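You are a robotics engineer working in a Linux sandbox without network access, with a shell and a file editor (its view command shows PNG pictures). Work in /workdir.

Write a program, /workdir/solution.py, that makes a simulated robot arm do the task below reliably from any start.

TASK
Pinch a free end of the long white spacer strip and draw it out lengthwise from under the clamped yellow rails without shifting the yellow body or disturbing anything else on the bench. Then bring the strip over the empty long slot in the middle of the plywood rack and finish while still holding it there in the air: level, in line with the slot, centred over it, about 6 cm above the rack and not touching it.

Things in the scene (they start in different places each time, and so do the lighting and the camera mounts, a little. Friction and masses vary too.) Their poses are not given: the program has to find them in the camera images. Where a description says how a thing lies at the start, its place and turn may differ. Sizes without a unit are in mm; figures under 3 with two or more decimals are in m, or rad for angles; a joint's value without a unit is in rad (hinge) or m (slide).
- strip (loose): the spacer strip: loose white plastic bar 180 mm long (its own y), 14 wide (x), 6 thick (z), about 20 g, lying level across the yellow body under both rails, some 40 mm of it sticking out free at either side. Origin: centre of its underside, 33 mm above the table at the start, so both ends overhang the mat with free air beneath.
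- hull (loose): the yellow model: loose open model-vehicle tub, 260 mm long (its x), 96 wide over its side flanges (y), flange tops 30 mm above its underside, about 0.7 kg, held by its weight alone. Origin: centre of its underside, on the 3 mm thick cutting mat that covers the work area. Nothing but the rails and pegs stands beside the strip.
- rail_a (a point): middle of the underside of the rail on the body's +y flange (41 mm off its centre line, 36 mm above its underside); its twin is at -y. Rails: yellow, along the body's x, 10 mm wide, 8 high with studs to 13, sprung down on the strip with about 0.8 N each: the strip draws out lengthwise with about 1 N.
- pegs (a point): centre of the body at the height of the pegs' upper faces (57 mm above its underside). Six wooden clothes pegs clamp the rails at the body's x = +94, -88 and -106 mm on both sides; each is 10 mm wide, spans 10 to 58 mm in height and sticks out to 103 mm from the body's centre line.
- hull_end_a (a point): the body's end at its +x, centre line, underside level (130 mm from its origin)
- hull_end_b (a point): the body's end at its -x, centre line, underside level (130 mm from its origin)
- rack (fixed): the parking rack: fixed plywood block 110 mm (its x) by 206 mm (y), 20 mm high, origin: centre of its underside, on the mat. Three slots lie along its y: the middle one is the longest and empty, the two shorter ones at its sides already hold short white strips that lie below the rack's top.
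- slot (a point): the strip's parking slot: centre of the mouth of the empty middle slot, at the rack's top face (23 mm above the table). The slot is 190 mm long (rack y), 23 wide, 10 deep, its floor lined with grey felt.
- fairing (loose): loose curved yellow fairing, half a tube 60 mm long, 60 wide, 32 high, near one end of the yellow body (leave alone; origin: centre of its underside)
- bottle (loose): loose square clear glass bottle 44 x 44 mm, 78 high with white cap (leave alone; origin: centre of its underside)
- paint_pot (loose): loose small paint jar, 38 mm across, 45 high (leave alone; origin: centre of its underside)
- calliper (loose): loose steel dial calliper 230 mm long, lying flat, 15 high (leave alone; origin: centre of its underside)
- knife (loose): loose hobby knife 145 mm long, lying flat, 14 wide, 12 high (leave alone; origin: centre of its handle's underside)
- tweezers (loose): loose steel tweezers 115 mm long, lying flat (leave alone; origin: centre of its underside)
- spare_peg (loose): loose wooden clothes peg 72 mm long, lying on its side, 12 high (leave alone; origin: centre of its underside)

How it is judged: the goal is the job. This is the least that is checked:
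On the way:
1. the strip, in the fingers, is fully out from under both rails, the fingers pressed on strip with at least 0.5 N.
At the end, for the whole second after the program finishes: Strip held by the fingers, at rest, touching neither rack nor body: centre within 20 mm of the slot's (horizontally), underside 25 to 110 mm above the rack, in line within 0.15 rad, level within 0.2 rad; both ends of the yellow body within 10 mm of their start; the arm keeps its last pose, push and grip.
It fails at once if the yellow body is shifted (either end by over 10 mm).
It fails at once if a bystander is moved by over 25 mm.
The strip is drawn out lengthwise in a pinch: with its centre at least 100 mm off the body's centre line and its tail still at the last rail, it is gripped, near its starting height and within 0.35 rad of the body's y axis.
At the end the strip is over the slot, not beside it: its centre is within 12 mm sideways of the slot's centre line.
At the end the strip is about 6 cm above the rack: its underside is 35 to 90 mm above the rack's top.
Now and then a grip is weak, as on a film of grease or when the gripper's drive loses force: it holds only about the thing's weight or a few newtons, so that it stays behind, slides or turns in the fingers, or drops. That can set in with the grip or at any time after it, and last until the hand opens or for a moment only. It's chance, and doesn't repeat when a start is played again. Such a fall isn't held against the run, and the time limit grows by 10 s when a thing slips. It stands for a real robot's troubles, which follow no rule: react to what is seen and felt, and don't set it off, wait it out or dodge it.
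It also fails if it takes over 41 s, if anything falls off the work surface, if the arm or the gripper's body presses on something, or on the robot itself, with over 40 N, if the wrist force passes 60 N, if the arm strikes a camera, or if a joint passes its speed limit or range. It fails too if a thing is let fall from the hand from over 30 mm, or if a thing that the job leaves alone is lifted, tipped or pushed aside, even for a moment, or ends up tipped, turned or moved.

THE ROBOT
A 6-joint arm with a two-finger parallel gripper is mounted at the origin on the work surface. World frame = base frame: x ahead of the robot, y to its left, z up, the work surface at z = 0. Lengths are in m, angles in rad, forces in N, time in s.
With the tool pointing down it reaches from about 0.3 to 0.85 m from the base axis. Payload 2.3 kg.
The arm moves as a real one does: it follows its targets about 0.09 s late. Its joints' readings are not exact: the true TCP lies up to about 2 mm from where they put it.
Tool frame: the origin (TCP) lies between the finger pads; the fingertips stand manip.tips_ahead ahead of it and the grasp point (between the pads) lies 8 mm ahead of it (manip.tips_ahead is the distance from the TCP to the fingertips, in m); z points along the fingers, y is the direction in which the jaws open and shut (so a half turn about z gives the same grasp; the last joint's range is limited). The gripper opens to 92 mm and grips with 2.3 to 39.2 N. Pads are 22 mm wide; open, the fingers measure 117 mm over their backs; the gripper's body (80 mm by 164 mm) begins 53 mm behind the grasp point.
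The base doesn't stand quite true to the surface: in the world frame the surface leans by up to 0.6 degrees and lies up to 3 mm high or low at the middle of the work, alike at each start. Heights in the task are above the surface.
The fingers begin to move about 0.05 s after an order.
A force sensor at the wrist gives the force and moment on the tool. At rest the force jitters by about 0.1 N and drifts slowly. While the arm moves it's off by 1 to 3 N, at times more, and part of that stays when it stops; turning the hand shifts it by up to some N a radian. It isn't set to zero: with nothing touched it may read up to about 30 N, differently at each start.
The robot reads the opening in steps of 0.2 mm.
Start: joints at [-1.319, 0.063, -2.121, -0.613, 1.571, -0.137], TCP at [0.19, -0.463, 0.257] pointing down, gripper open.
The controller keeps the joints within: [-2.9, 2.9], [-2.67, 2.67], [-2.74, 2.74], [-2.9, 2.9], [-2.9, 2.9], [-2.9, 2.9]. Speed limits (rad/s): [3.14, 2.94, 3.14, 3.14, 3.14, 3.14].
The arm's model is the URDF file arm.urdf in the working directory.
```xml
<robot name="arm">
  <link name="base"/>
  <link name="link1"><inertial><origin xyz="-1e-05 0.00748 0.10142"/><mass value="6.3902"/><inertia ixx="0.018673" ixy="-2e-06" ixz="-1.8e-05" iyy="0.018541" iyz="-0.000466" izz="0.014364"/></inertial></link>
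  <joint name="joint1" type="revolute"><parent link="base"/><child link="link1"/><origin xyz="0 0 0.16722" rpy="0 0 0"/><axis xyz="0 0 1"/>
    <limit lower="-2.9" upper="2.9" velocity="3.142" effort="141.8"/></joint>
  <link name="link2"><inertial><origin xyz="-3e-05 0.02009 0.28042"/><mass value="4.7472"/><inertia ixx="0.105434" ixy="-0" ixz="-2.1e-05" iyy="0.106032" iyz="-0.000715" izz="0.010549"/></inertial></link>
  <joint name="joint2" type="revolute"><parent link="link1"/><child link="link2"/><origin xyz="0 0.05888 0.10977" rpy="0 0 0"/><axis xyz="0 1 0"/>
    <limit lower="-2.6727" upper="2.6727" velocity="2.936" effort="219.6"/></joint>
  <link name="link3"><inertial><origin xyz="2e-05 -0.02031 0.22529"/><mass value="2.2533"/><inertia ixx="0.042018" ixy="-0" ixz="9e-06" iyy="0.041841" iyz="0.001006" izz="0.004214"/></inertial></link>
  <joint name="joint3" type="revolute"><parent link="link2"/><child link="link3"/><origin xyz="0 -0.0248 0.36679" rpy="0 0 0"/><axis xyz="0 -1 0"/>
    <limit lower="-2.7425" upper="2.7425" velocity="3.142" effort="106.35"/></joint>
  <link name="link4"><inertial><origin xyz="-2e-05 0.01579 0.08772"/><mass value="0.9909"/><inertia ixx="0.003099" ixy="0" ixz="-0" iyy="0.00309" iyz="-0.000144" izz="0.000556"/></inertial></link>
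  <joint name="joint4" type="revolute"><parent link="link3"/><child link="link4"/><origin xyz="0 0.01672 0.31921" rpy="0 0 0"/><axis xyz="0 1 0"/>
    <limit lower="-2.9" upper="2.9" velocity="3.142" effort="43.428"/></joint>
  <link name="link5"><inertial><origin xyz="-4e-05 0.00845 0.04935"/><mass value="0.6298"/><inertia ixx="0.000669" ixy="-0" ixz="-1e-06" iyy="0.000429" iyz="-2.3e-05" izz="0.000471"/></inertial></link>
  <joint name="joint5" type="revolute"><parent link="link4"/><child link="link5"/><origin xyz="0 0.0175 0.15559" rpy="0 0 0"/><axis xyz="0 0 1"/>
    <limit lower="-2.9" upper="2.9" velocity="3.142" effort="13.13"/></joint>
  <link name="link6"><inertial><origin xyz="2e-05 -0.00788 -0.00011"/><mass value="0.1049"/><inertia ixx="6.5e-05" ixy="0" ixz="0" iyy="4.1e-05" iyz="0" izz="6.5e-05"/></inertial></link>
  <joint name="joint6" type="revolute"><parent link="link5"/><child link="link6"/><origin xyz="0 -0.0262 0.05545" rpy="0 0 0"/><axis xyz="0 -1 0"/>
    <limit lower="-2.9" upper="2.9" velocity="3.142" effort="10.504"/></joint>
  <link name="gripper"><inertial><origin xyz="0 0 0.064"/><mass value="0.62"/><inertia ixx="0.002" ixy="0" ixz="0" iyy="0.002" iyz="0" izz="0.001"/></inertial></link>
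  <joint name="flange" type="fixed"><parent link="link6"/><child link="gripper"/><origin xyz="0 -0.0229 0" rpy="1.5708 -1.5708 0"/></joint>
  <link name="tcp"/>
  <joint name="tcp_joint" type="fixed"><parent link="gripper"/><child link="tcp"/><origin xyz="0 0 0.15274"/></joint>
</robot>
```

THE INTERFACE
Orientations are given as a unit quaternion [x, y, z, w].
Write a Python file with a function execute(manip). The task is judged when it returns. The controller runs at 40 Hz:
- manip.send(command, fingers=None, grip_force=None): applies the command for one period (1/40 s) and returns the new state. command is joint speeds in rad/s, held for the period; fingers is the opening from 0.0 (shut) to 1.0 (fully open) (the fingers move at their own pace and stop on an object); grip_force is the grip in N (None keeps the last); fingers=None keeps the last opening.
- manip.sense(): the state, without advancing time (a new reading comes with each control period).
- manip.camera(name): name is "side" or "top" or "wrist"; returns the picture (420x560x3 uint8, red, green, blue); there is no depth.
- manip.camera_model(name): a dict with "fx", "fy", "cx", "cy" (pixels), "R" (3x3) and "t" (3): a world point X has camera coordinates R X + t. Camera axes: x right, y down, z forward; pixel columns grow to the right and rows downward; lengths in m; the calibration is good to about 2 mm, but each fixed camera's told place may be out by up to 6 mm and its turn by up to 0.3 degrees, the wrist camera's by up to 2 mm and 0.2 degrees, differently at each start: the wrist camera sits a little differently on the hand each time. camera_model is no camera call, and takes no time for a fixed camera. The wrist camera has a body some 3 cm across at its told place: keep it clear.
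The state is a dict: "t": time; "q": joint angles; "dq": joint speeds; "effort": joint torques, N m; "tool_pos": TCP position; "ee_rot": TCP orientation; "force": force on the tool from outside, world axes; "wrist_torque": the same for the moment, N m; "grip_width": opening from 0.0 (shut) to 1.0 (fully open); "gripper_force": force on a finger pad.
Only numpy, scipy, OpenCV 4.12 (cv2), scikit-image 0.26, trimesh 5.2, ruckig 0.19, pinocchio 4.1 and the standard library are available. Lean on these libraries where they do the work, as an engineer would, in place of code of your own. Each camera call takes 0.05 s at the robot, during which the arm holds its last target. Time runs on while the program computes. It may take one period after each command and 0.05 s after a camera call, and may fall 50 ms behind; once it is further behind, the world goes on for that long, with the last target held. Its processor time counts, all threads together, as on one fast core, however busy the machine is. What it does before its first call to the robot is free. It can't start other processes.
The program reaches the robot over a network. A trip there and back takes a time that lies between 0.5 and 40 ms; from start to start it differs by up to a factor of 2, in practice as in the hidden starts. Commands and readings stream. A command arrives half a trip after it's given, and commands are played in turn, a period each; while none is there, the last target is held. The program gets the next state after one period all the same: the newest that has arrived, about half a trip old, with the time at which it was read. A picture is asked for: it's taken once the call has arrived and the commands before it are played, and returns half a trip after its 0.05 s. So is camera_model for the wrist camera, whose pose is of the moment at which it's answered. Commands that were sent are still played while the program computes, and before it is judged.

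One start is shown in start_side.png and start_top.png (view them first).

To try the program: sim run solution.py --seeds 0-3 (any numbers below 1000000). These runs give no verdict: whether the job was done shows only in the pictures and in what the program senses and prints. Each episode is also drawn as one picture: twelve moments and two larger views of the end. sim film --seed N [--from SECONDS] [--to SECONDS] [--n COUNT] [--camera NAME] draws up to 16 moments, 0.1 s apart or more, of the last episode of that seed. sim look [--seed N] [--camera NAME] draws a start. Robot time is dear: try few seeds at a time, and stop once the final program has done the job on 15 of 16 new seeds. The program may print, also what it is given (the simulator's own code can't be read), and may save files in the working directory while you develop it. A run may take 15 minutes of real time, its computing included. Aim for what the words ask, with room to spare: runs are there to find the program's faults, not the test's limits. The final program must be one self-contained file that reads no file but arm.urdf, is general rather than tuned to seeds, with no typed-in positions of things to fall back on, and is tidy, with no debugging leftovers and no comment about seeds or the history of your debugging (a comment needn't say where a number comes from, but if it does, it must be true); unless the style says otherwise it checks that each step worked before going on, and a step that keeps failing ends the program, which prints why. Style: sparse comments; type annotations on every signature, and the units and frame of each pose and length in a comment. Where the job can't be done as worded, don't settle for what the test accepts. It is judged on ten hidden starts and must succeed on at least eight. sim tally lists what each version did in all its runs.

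View /workdir/start_side.png

View /workdir/start_top.png

```bash
cd /workdir; ls -la; sim --help; sim run --help; sim look --help; sim film --help; nproc; python3 --version; cat arm.urdf | head -5
```

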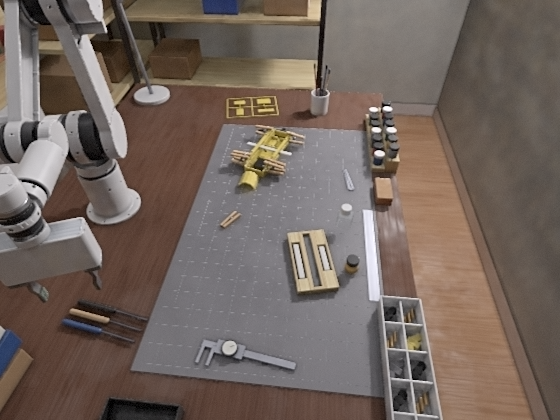

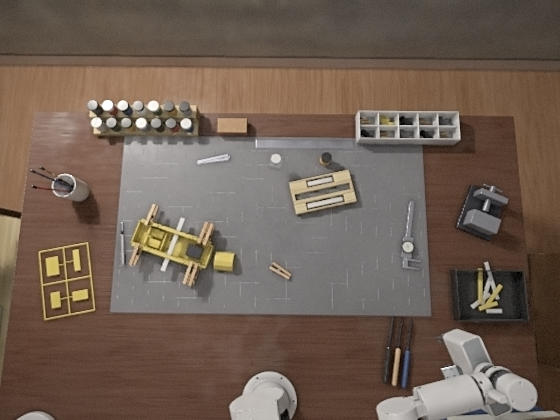

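```text
total 668
drwxr-xr-x  3 agent agent   4096 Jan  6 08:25 .
drwxr-xr-x 23 root  root    4096 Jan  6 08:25 ..
-rw-r--r--  1 agent agent   3055 Jan  1  1970 arm.urdf
drwxr-xr-x  2 agent agent   4096 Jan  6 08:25 pics
-rw-r--r--  1 agent agent 330879 Jan  1  1970 start_side.png
-rw-r--r--  1 agent agent 332558 Jan  1  1970 start_top.png
usage: sim [-h] {run,look,film,tally} ...

positional arguments:
  {run,look,film,tally}

options:
  -h, --help            show this help message and exit
usage: sim run [-h] [--seeds SEEDS] [--film] program

positional arguments:
  program

options:
  -h, --help     show this help message and exit
  --seeds SEEDS
  --film
usage: sim look [-h] [--seed SEED] [--camera CAMERA]

options:
  -h, --help       show this help message and exit
  --seed SEED
  --camera CAMERA
usage: sim film [-h] [--seed SEED] [--from START] [--to STOP] [--n N]
                [--camera CAMERA]

options:
  -h, --help       show this help message and exit
  --seed SEED
  --from START
  --to STOP
  --n N
  --camera CAMERA
4
Python 3.13.15
<robot name="arm">
  <link name="base"/>
  <link name="link1"><inertial><origin xyz="-1e-05 0.00748 0.10142"/><mass value="6.3902"/><inertia ixx="0.018673" ixy="-2e-06" ixz="-1.8e-05" iyy="0.018541" iyz="-0.000466" izz="0.014364"/></inertial></link>
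  <joint name="joint1" type="revolute"><parent link="base"/><child link="link1"/><origin xyz="0 0 0.16722" rpy="0 0 0"/><axis xyz="0 0 1"/>
    <limit lower="-2.9" upper="2.9" velocity="3.142" effort="141.8"/></joint>
```

```bash
cd /workdir; for s in 1 2 3; do sim look --seed $s; done; sim look --seed 1 --camera wrist; ls -la pics; sim tally
```

```text
picture: /workdir/pics/look_1.png
picture: /workdir/pics/look_2.png
picture: /workdir/pics/look_3.png
picture: /workdir/pics/look_4.png
total 1320
drwxr-xr-x 2 agent agent   4096 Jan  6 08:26 .
drwxr-xr-x 3 agent agent   4096 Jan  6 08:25 ..
-rw-r--r-- 1 agent agent 330785 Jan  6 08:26 look_1.png
-rw-r--r-- 1 agent agent 326212 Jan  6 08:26 look_2.png
-rw-r--r-- 1 agent agent 323847 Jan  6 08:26 look_3.png
-rw-r--r-- 1 agent agent 355480 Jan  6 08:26 look_4.png
no runs yet
```

```bash
cd /workdir; for s in 1 2 3 4 5 6; do sim look --seed $s --camera top; done; python3 -c "
import cv2,numpy as np
ims=[cv2.imread(f'pics/look_{i}.png') for i in range(5,11)]
print(ims[0].shape)
cv2.imwrite('m.png',np.vstack([np.hstack(ims[:3]),np.hstack(ims[3:])]))
ims=[cv2.imread(f'pics/look_{i}.png') for i in range(1,5)]
cv2.imwrite('m2.png',np.vstack([np.hstack(ims[:2]),np.hstack(ims[2:])]))"
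```

View /workdir/m.png

View /workdir/m2.png

```text
picture: /workdir/pics/look_5.png
picture: /workdir/pics/look_6.png
picture: /workdir/pics/look_7.png
picture: /workdir/pics/look_8.png
picture: /workdir/pics/look_9.png
picture: /workdir/pics/look_10.png
(420, 560, 3)
```

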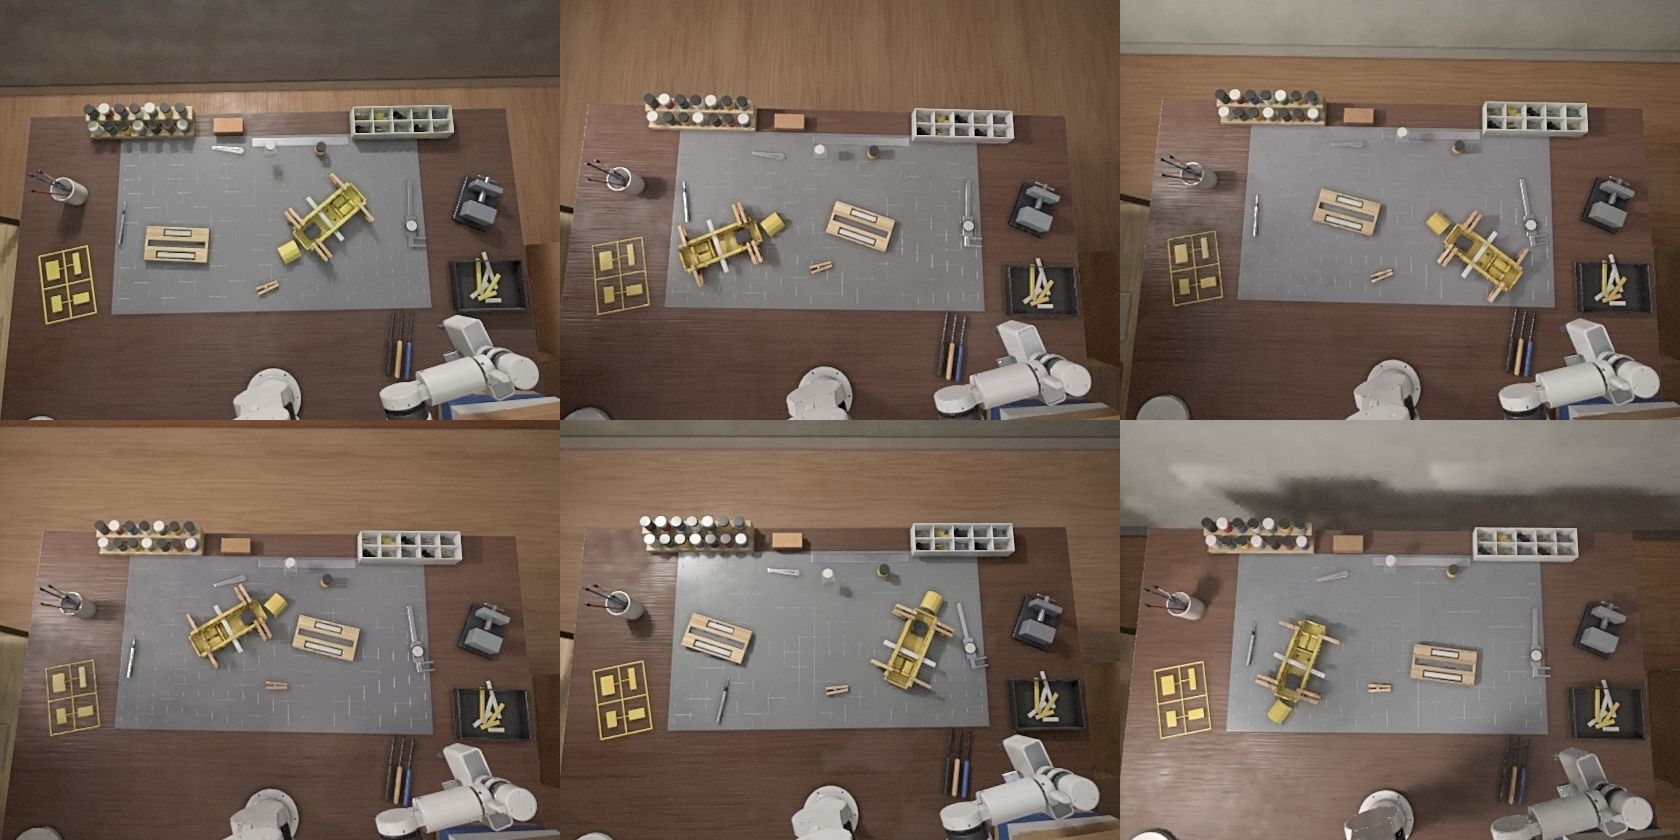

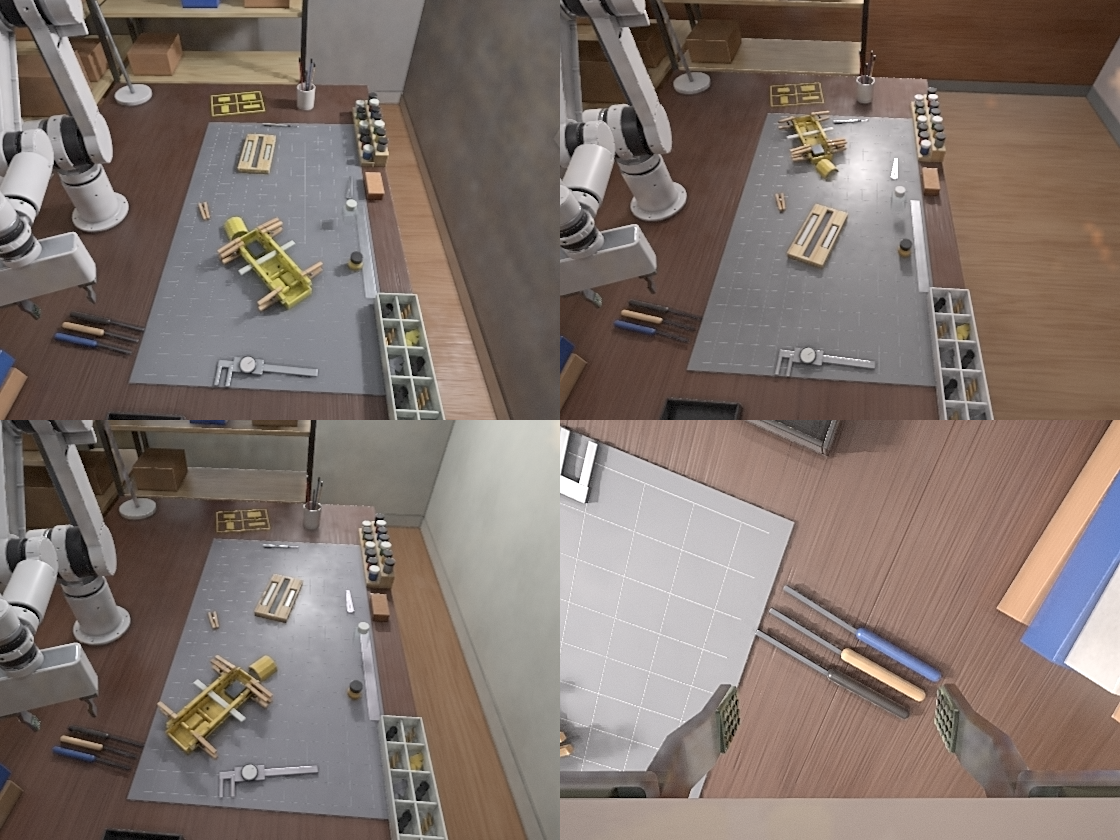

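```bash
cd /workdir; mkdir -p dev data; cat > dev/probe.py <<'E'
import numpy as np, pickle, time, os
def execute(manip):
    s=manip.sense(); print(s, manip.tips_ahead); print([a for a in dir(manip) if not a.startswith('_')])
    d={'s':s}
    for n in ('top','side','wrist'):
        d[n]=(manip.camera(n),manip.camera_model(n)); print(n,d[n][1], manip.sense()['t'])
    k=len([f for f in os.listdir('data') if f.startswith('probe')])
    pickle.dump(d,open(f'data/probe_{os.getpid()}_{time.time_ns()}.pkl','wb'))
E
sim run dev/probe.py --seeds 1-2; ls data pics
```

```text
seed 1: ran (1.47 s)
  peaks (forces smoothed over 0.04 s; joint_speed as a share of its limit): {'wrist_N': 0.02, 'joint_speed': 0.0}
  printed:
    {'t': 0.0, 'q': array([-1.31899433,  0.06392268, -2.12153552, -0.61256769,  1.57080484,
           -0.13699855]), 'dq': array([-0.00014302,  0.00019199, -0.00169982, -0.00095083,  0.00069966,
            0.00042559]), 'effort': array([-1.33301422e-01, -1.56877440e+01,  1.36586462e+01, -3.69542362e+00,
           -5.28052293e-03,  3.30840413e-03]), 'tool_pos': array([ 0.18943489, -0.46220975,  0.25666661]), 'ee_rot': array([ 8.30384620e-01, -5.57189632e-01, -7.78831334e-04, -6.99885457e-04]), 'force': array([ 1.42017234, -8.75308221, -4.00941284]), 'wrist_torque': array([0.03443399, 0.00725338, 0.01518081]), 'gripper_force': 0.0, 'grip_width': 0.999760400784143} 0.019
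    ['PlanningError', 'camera', 'camera_model', 'send', 'sense', 'tips_ahead']
    top {'fx': 362.6964152052387, 'fy': 362.6964152052387, 'cx': 279.24736922291464, 'cy': 210.79351861910015, 'R': array([[-1.98701084e-02, -9.99794543e-01, -4.00636565e-03],
           [-9.83901792e-01,  2.02657581e-02, -1.77557211e-01],
           [ 1.77601922e-01,  4.13789323e-04, -9.84102325e-01]]), 't': array([-0.011296  ,  0.57636233,  1.13010993])} 0.05
    side {'fx': 380.63491692444916, 'fy': 380.63491692444916, 'cx': 277.0793129308214, 'cy': 207.74375535962875, 'R': array([[ 0.99868799,  0.05025781, -0.00982047],
           [ 0.02978979, -0.72617603, -0.68686312],
           [-0.04165163,  0.6856694 , -0.72672045]]), 't': array([-0.57345673,  0.01077416,  1.23453798])} 0.1083
    wrist {'fx': 359.6878691561301, 'fy': 359.6878691561301, 'cx': 277.74414078089984, 'cy': 211.75566439420905, 'R': array([[-9.25194530e-01, -3.79493170e-01,  1.25598106e-04],
           [-3.61368250e-01,  8.81107408e-01,  3.05061835e-01],
           [-1.15879548e-01,  2.82196154e-01, -9.52332537e-01]]), 't': array([0.00122691, 0.43529577, 0.5480618 ])} 0.1667
seed 2: ran (1.47 s)
  peaks (forces smoothed over 0.04 s; joint_speed as a share of its limit): {'wrist_N': 0.02, 'joint_speed': 0.0}
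  printed:
    {'t': 0.0, 'q': array([-1.31899007,  0.06392279, -2.12153348, -0.61256484,  1.57080139,
           -0.13699601]), 'dq': array([-0.00023339, -0.00026048, -0.00062013, -0.0006592 ,  0.00034851,
           -0.00073961]), 'effort': array([-1.34077267e-01, -1.56909508e+01,  1.36567034e+01, -3.69603642e+00,
           -8.97054872e-03, -2.70000319e-03]), 'tool_pos': array([ 0.18943624, -0.46220932,  0.25666691]), 'ee_rot': array([ 8.30385100e-01, -5.57188916e-01, -7.80326249e-04, -6.98905886e-04]), 'force': array([ -0.35461431,  -3.41543549, -13.32622465]), 'wrist_torque': array([ 0.08423829, -0.19713197,  0.05014609]), 'gripper_force': 0.0, 'grip_width': 0.999760400784143} 0.019
    ['PlanningError', 'camera', 'camera_model', 'send', 'sense', 'tips_ahead']
    top {'fx': 362.6964152052387, 'fy': 362.6964152052387, 'cx': 279.24736922291464, 'cy': 210.79351861910015, 'R': array([[ 0.01415647, -0.99951373,  0.0277831 ],
           [-0.98480462, -0.01874726, -0.17265109],
           [ 0.173088  , -0.02491679, -0.98459113]]), 't': array([-0.04571725,  0.58227619,  1.13555116])} 0.0583
    side {'fx': 380.63491692444916, 'fy': 380.63491692444916, 'cx': 277.0793129308214, 'cy': 207.74375535962875, 'R': array([[ 0.9978027 ,  0.06281302,  0.0210781 ],
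           [ 0.06084007, -0.74267772, -0.66687952],
           [-0.02623448,  0.66669658, -0.74486738]]), 't': array([-0.58728101, -0.02227531,  1.23931548])} 0.1083
    wrist {'fx': 359.6878691561301, 'fy': 359.6878691561301, 'cx': 277.74414078089984, 'cy': 211.75566439420905, 'R': array([[-9.25194530e-01, -3.79493170e-01,  1.25598106e-04],
           [-3.61368250e-01,  8.81107408e-01,  3.05061835e-01],
           [-1.15879548e-01,  2.82196154e-01, -9.52332537e-01]]), 't': array([0.00122573, 0.43529427, 0.548063  ])} 0.175
2 run
data:
probe_1408_1799224043326771613.pkl
probe_1410_1799224043220139404.pkl

pics:
look_1.png
look_10.png
look_2.png
look_3.png
look_4.png
look_5.png
look_6.png
look_7.png
look_8.png
look_9.png
```

```bash
cd /workdir; cat > dev/a.py <<'E'
import pickle,glob,numpy as np,cv2
from scipy.spatial.transform import Rotation as Ro
import pinocchio as pin
np.set_printoptions(precision=4,suppress=True)
for f in sorted(glob.glob('data/probe*')):
    d=pickle.load(open(f,'rb')); s=d['s']
    Rt=Ro.from_quat(s['ee_rot']).as_matrix()
    for n in ('top','side','wrist'):
        m=d[n][1]; print(n,-m['R'].T@m['t'])
    C=-m['R'].T@m['t']
    print('cam in tool',Rt.T@(C-s['tool_pos']),'\n',Rt.T@m['R'].T, '\n',Rt)
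    mo=pin.buildModelFromUrdf('arm.urdf'); da=mo.createData(); pin.framesForwardKinematics(mo,da,s['q']); print(da.oMf[mo.getFrameId('tcp')], s['tool_pos'])
# rectified
out=[]
for f in sorted(glob.glob('data/probe*')):
    d=pickle.load(open(f,'rb')); im,m=d['top']
    xs=np.arange(0.9,0.2,-0.001); ys=np.arange(0.6,-0.6,-0.001)
    X,Y=np.meshgrid(xs,ys,indexing='ij'); P=np.stack([X,Y,0*X+0.03],-1)@m['R'].T+m['t']
    out.append(cv2.remap(im,(m['fx']*P[...,0]/P[...,2]+m['cx']).astype('f4'),(m['fy']*P[...,1]/P[...,2]+m['cy']).astype('f4'),cv2.INTER_CUBIC))
cv2.imwrite('m.png',np.vstack(out)[...,::-1])
E
python3 dev/a.py
```

View /workdir/m.png

```text
top [ 0.3661 -0.0234  1.2144]
side [ 0.6238 -0.8098  0.8989]
wrist [ 0.2219 -0.5377  0.3891]
cam in tool [ 0.0819 -0.0015 -0.1326] 
 [[ 0.0004 -0.953  -0.3031]
 [ 1.      0.0003  0.0005]
 [-0.0004 -0.3031  0.953 ]] 
 [[ 0.3791 -0.9254 -0.0005]
 [-0.9254 -0.3791  0.002 ]
 [-0.0021 -0.0003 -1.    ]]
  R =
    0.379075    -0.925366 -0.000510122
   -0.925364    -0.379075   0.00203165
  -0.0020734   -0.0002981    -0.999998
  p = 0.189435 -0.46221 0.256667
 [ 0.1894 -0.4622  0.2567]
top [ 0.3775 -0.0065  1.2199]
side [ 0.6199 -0.8059  0.9206]
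wrist [ 0.2219 -0.5377  0.3891]
cam in tool [ 0.0819 -0.0015 -0.1326] 
 [[ 0.0004 -0.953  -0.3031]
 [ 1.      0.0003  0.0005]
 [-0.0004 -0.3031  0.953 ]] 
 [[ 0.3791 -0.9254 -0.0005]
 [-0.9254 -0.3791  0.002 ]
 [-0.0021 -0.0003 -1.    ]]
  R =
    0.379076    -0.925365 -0.000513698
   -0.925363    -0.379077   0.00203169
 -0.00207479 -0.000294809    -0.999998
  p =  0.189437 -0.462209  0.256667
 [ 0.1894 -0.4622  0.2567]
```

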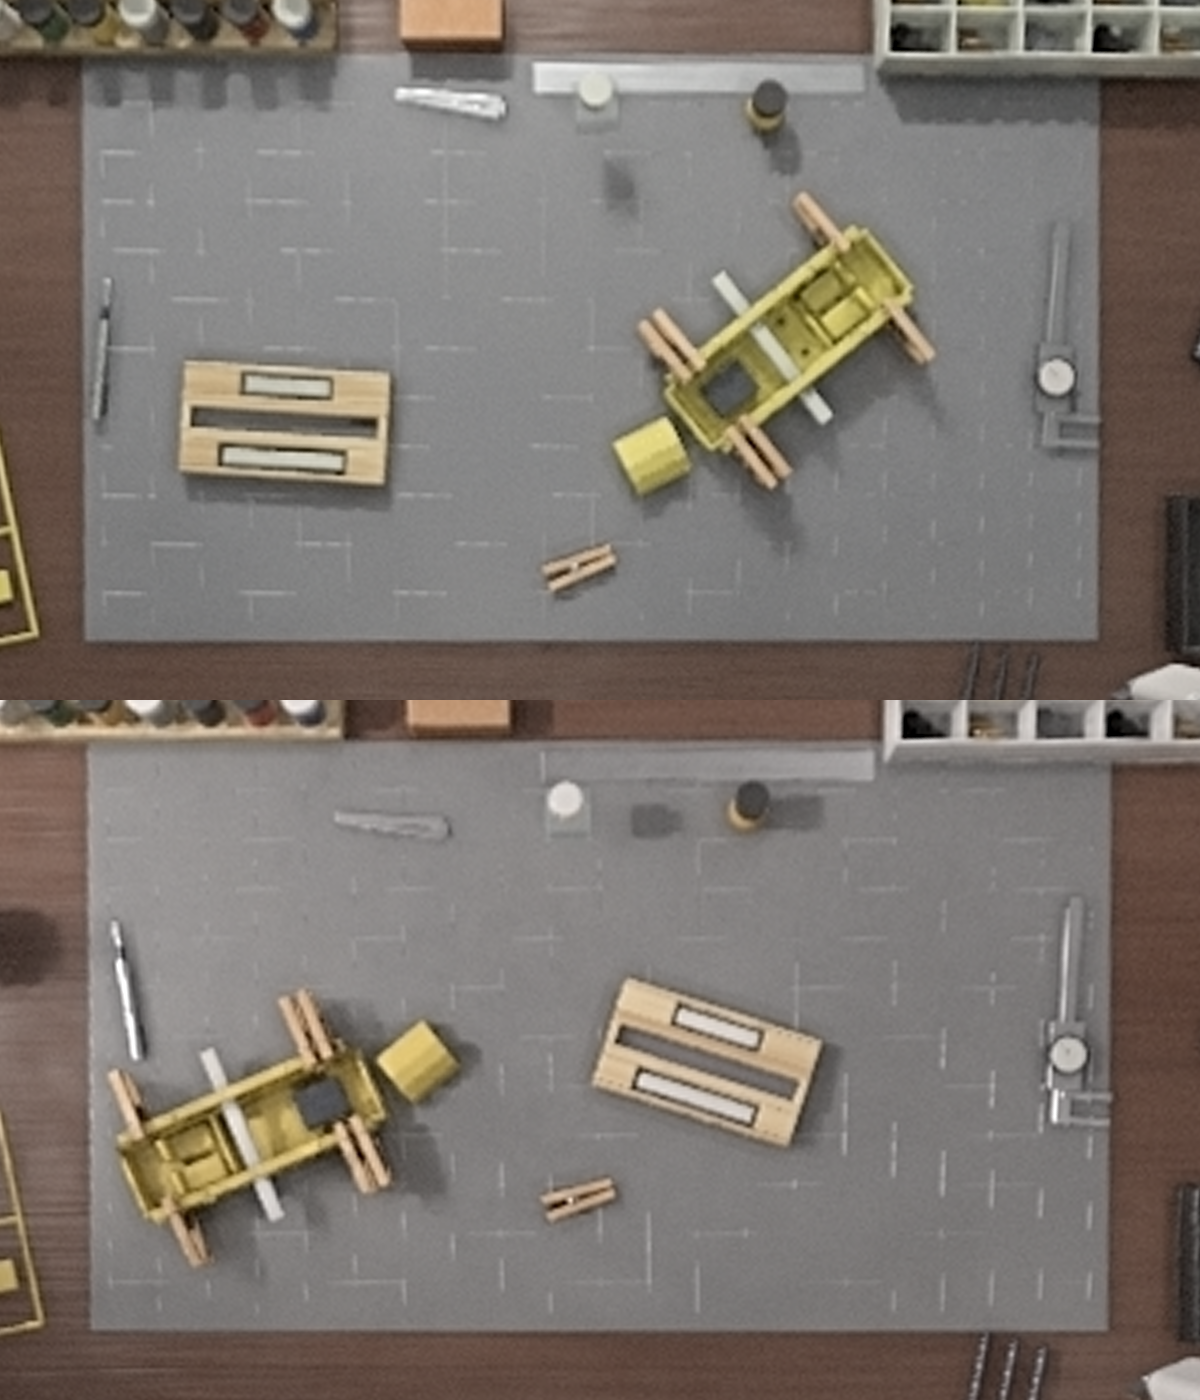

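```bash
cd /workdir; mkdir -p data/looks; time (for s in $(seq 10 57); do p=$(sim look --seed $s --camera top | awk '{print $2}'); mv $p data/looks/top_$s.png; done); python3 -c "
import cv2,numpy as np
for k in range(2):
  ims=[cv2.imread(f'data/looks/top_{i}.png')[85:335,70:490] for i in range(10+24*k,34+24*k)]
  for i,m in enumerate(ims): cv2.putText(m,str(10+24*k+i),(5,245),0,0.6,(255,255,255),2)
  cv2.imwrite(f'm{k}.png',np.vstack([np.hstack(ims[i:i+4]) for i in range(0,24,4)]))"
```

View /workdir/m0.png

View /workdir/m1.png

```text

real	4m56.086s
user	0m3.924s
sys	0m1.972s
```

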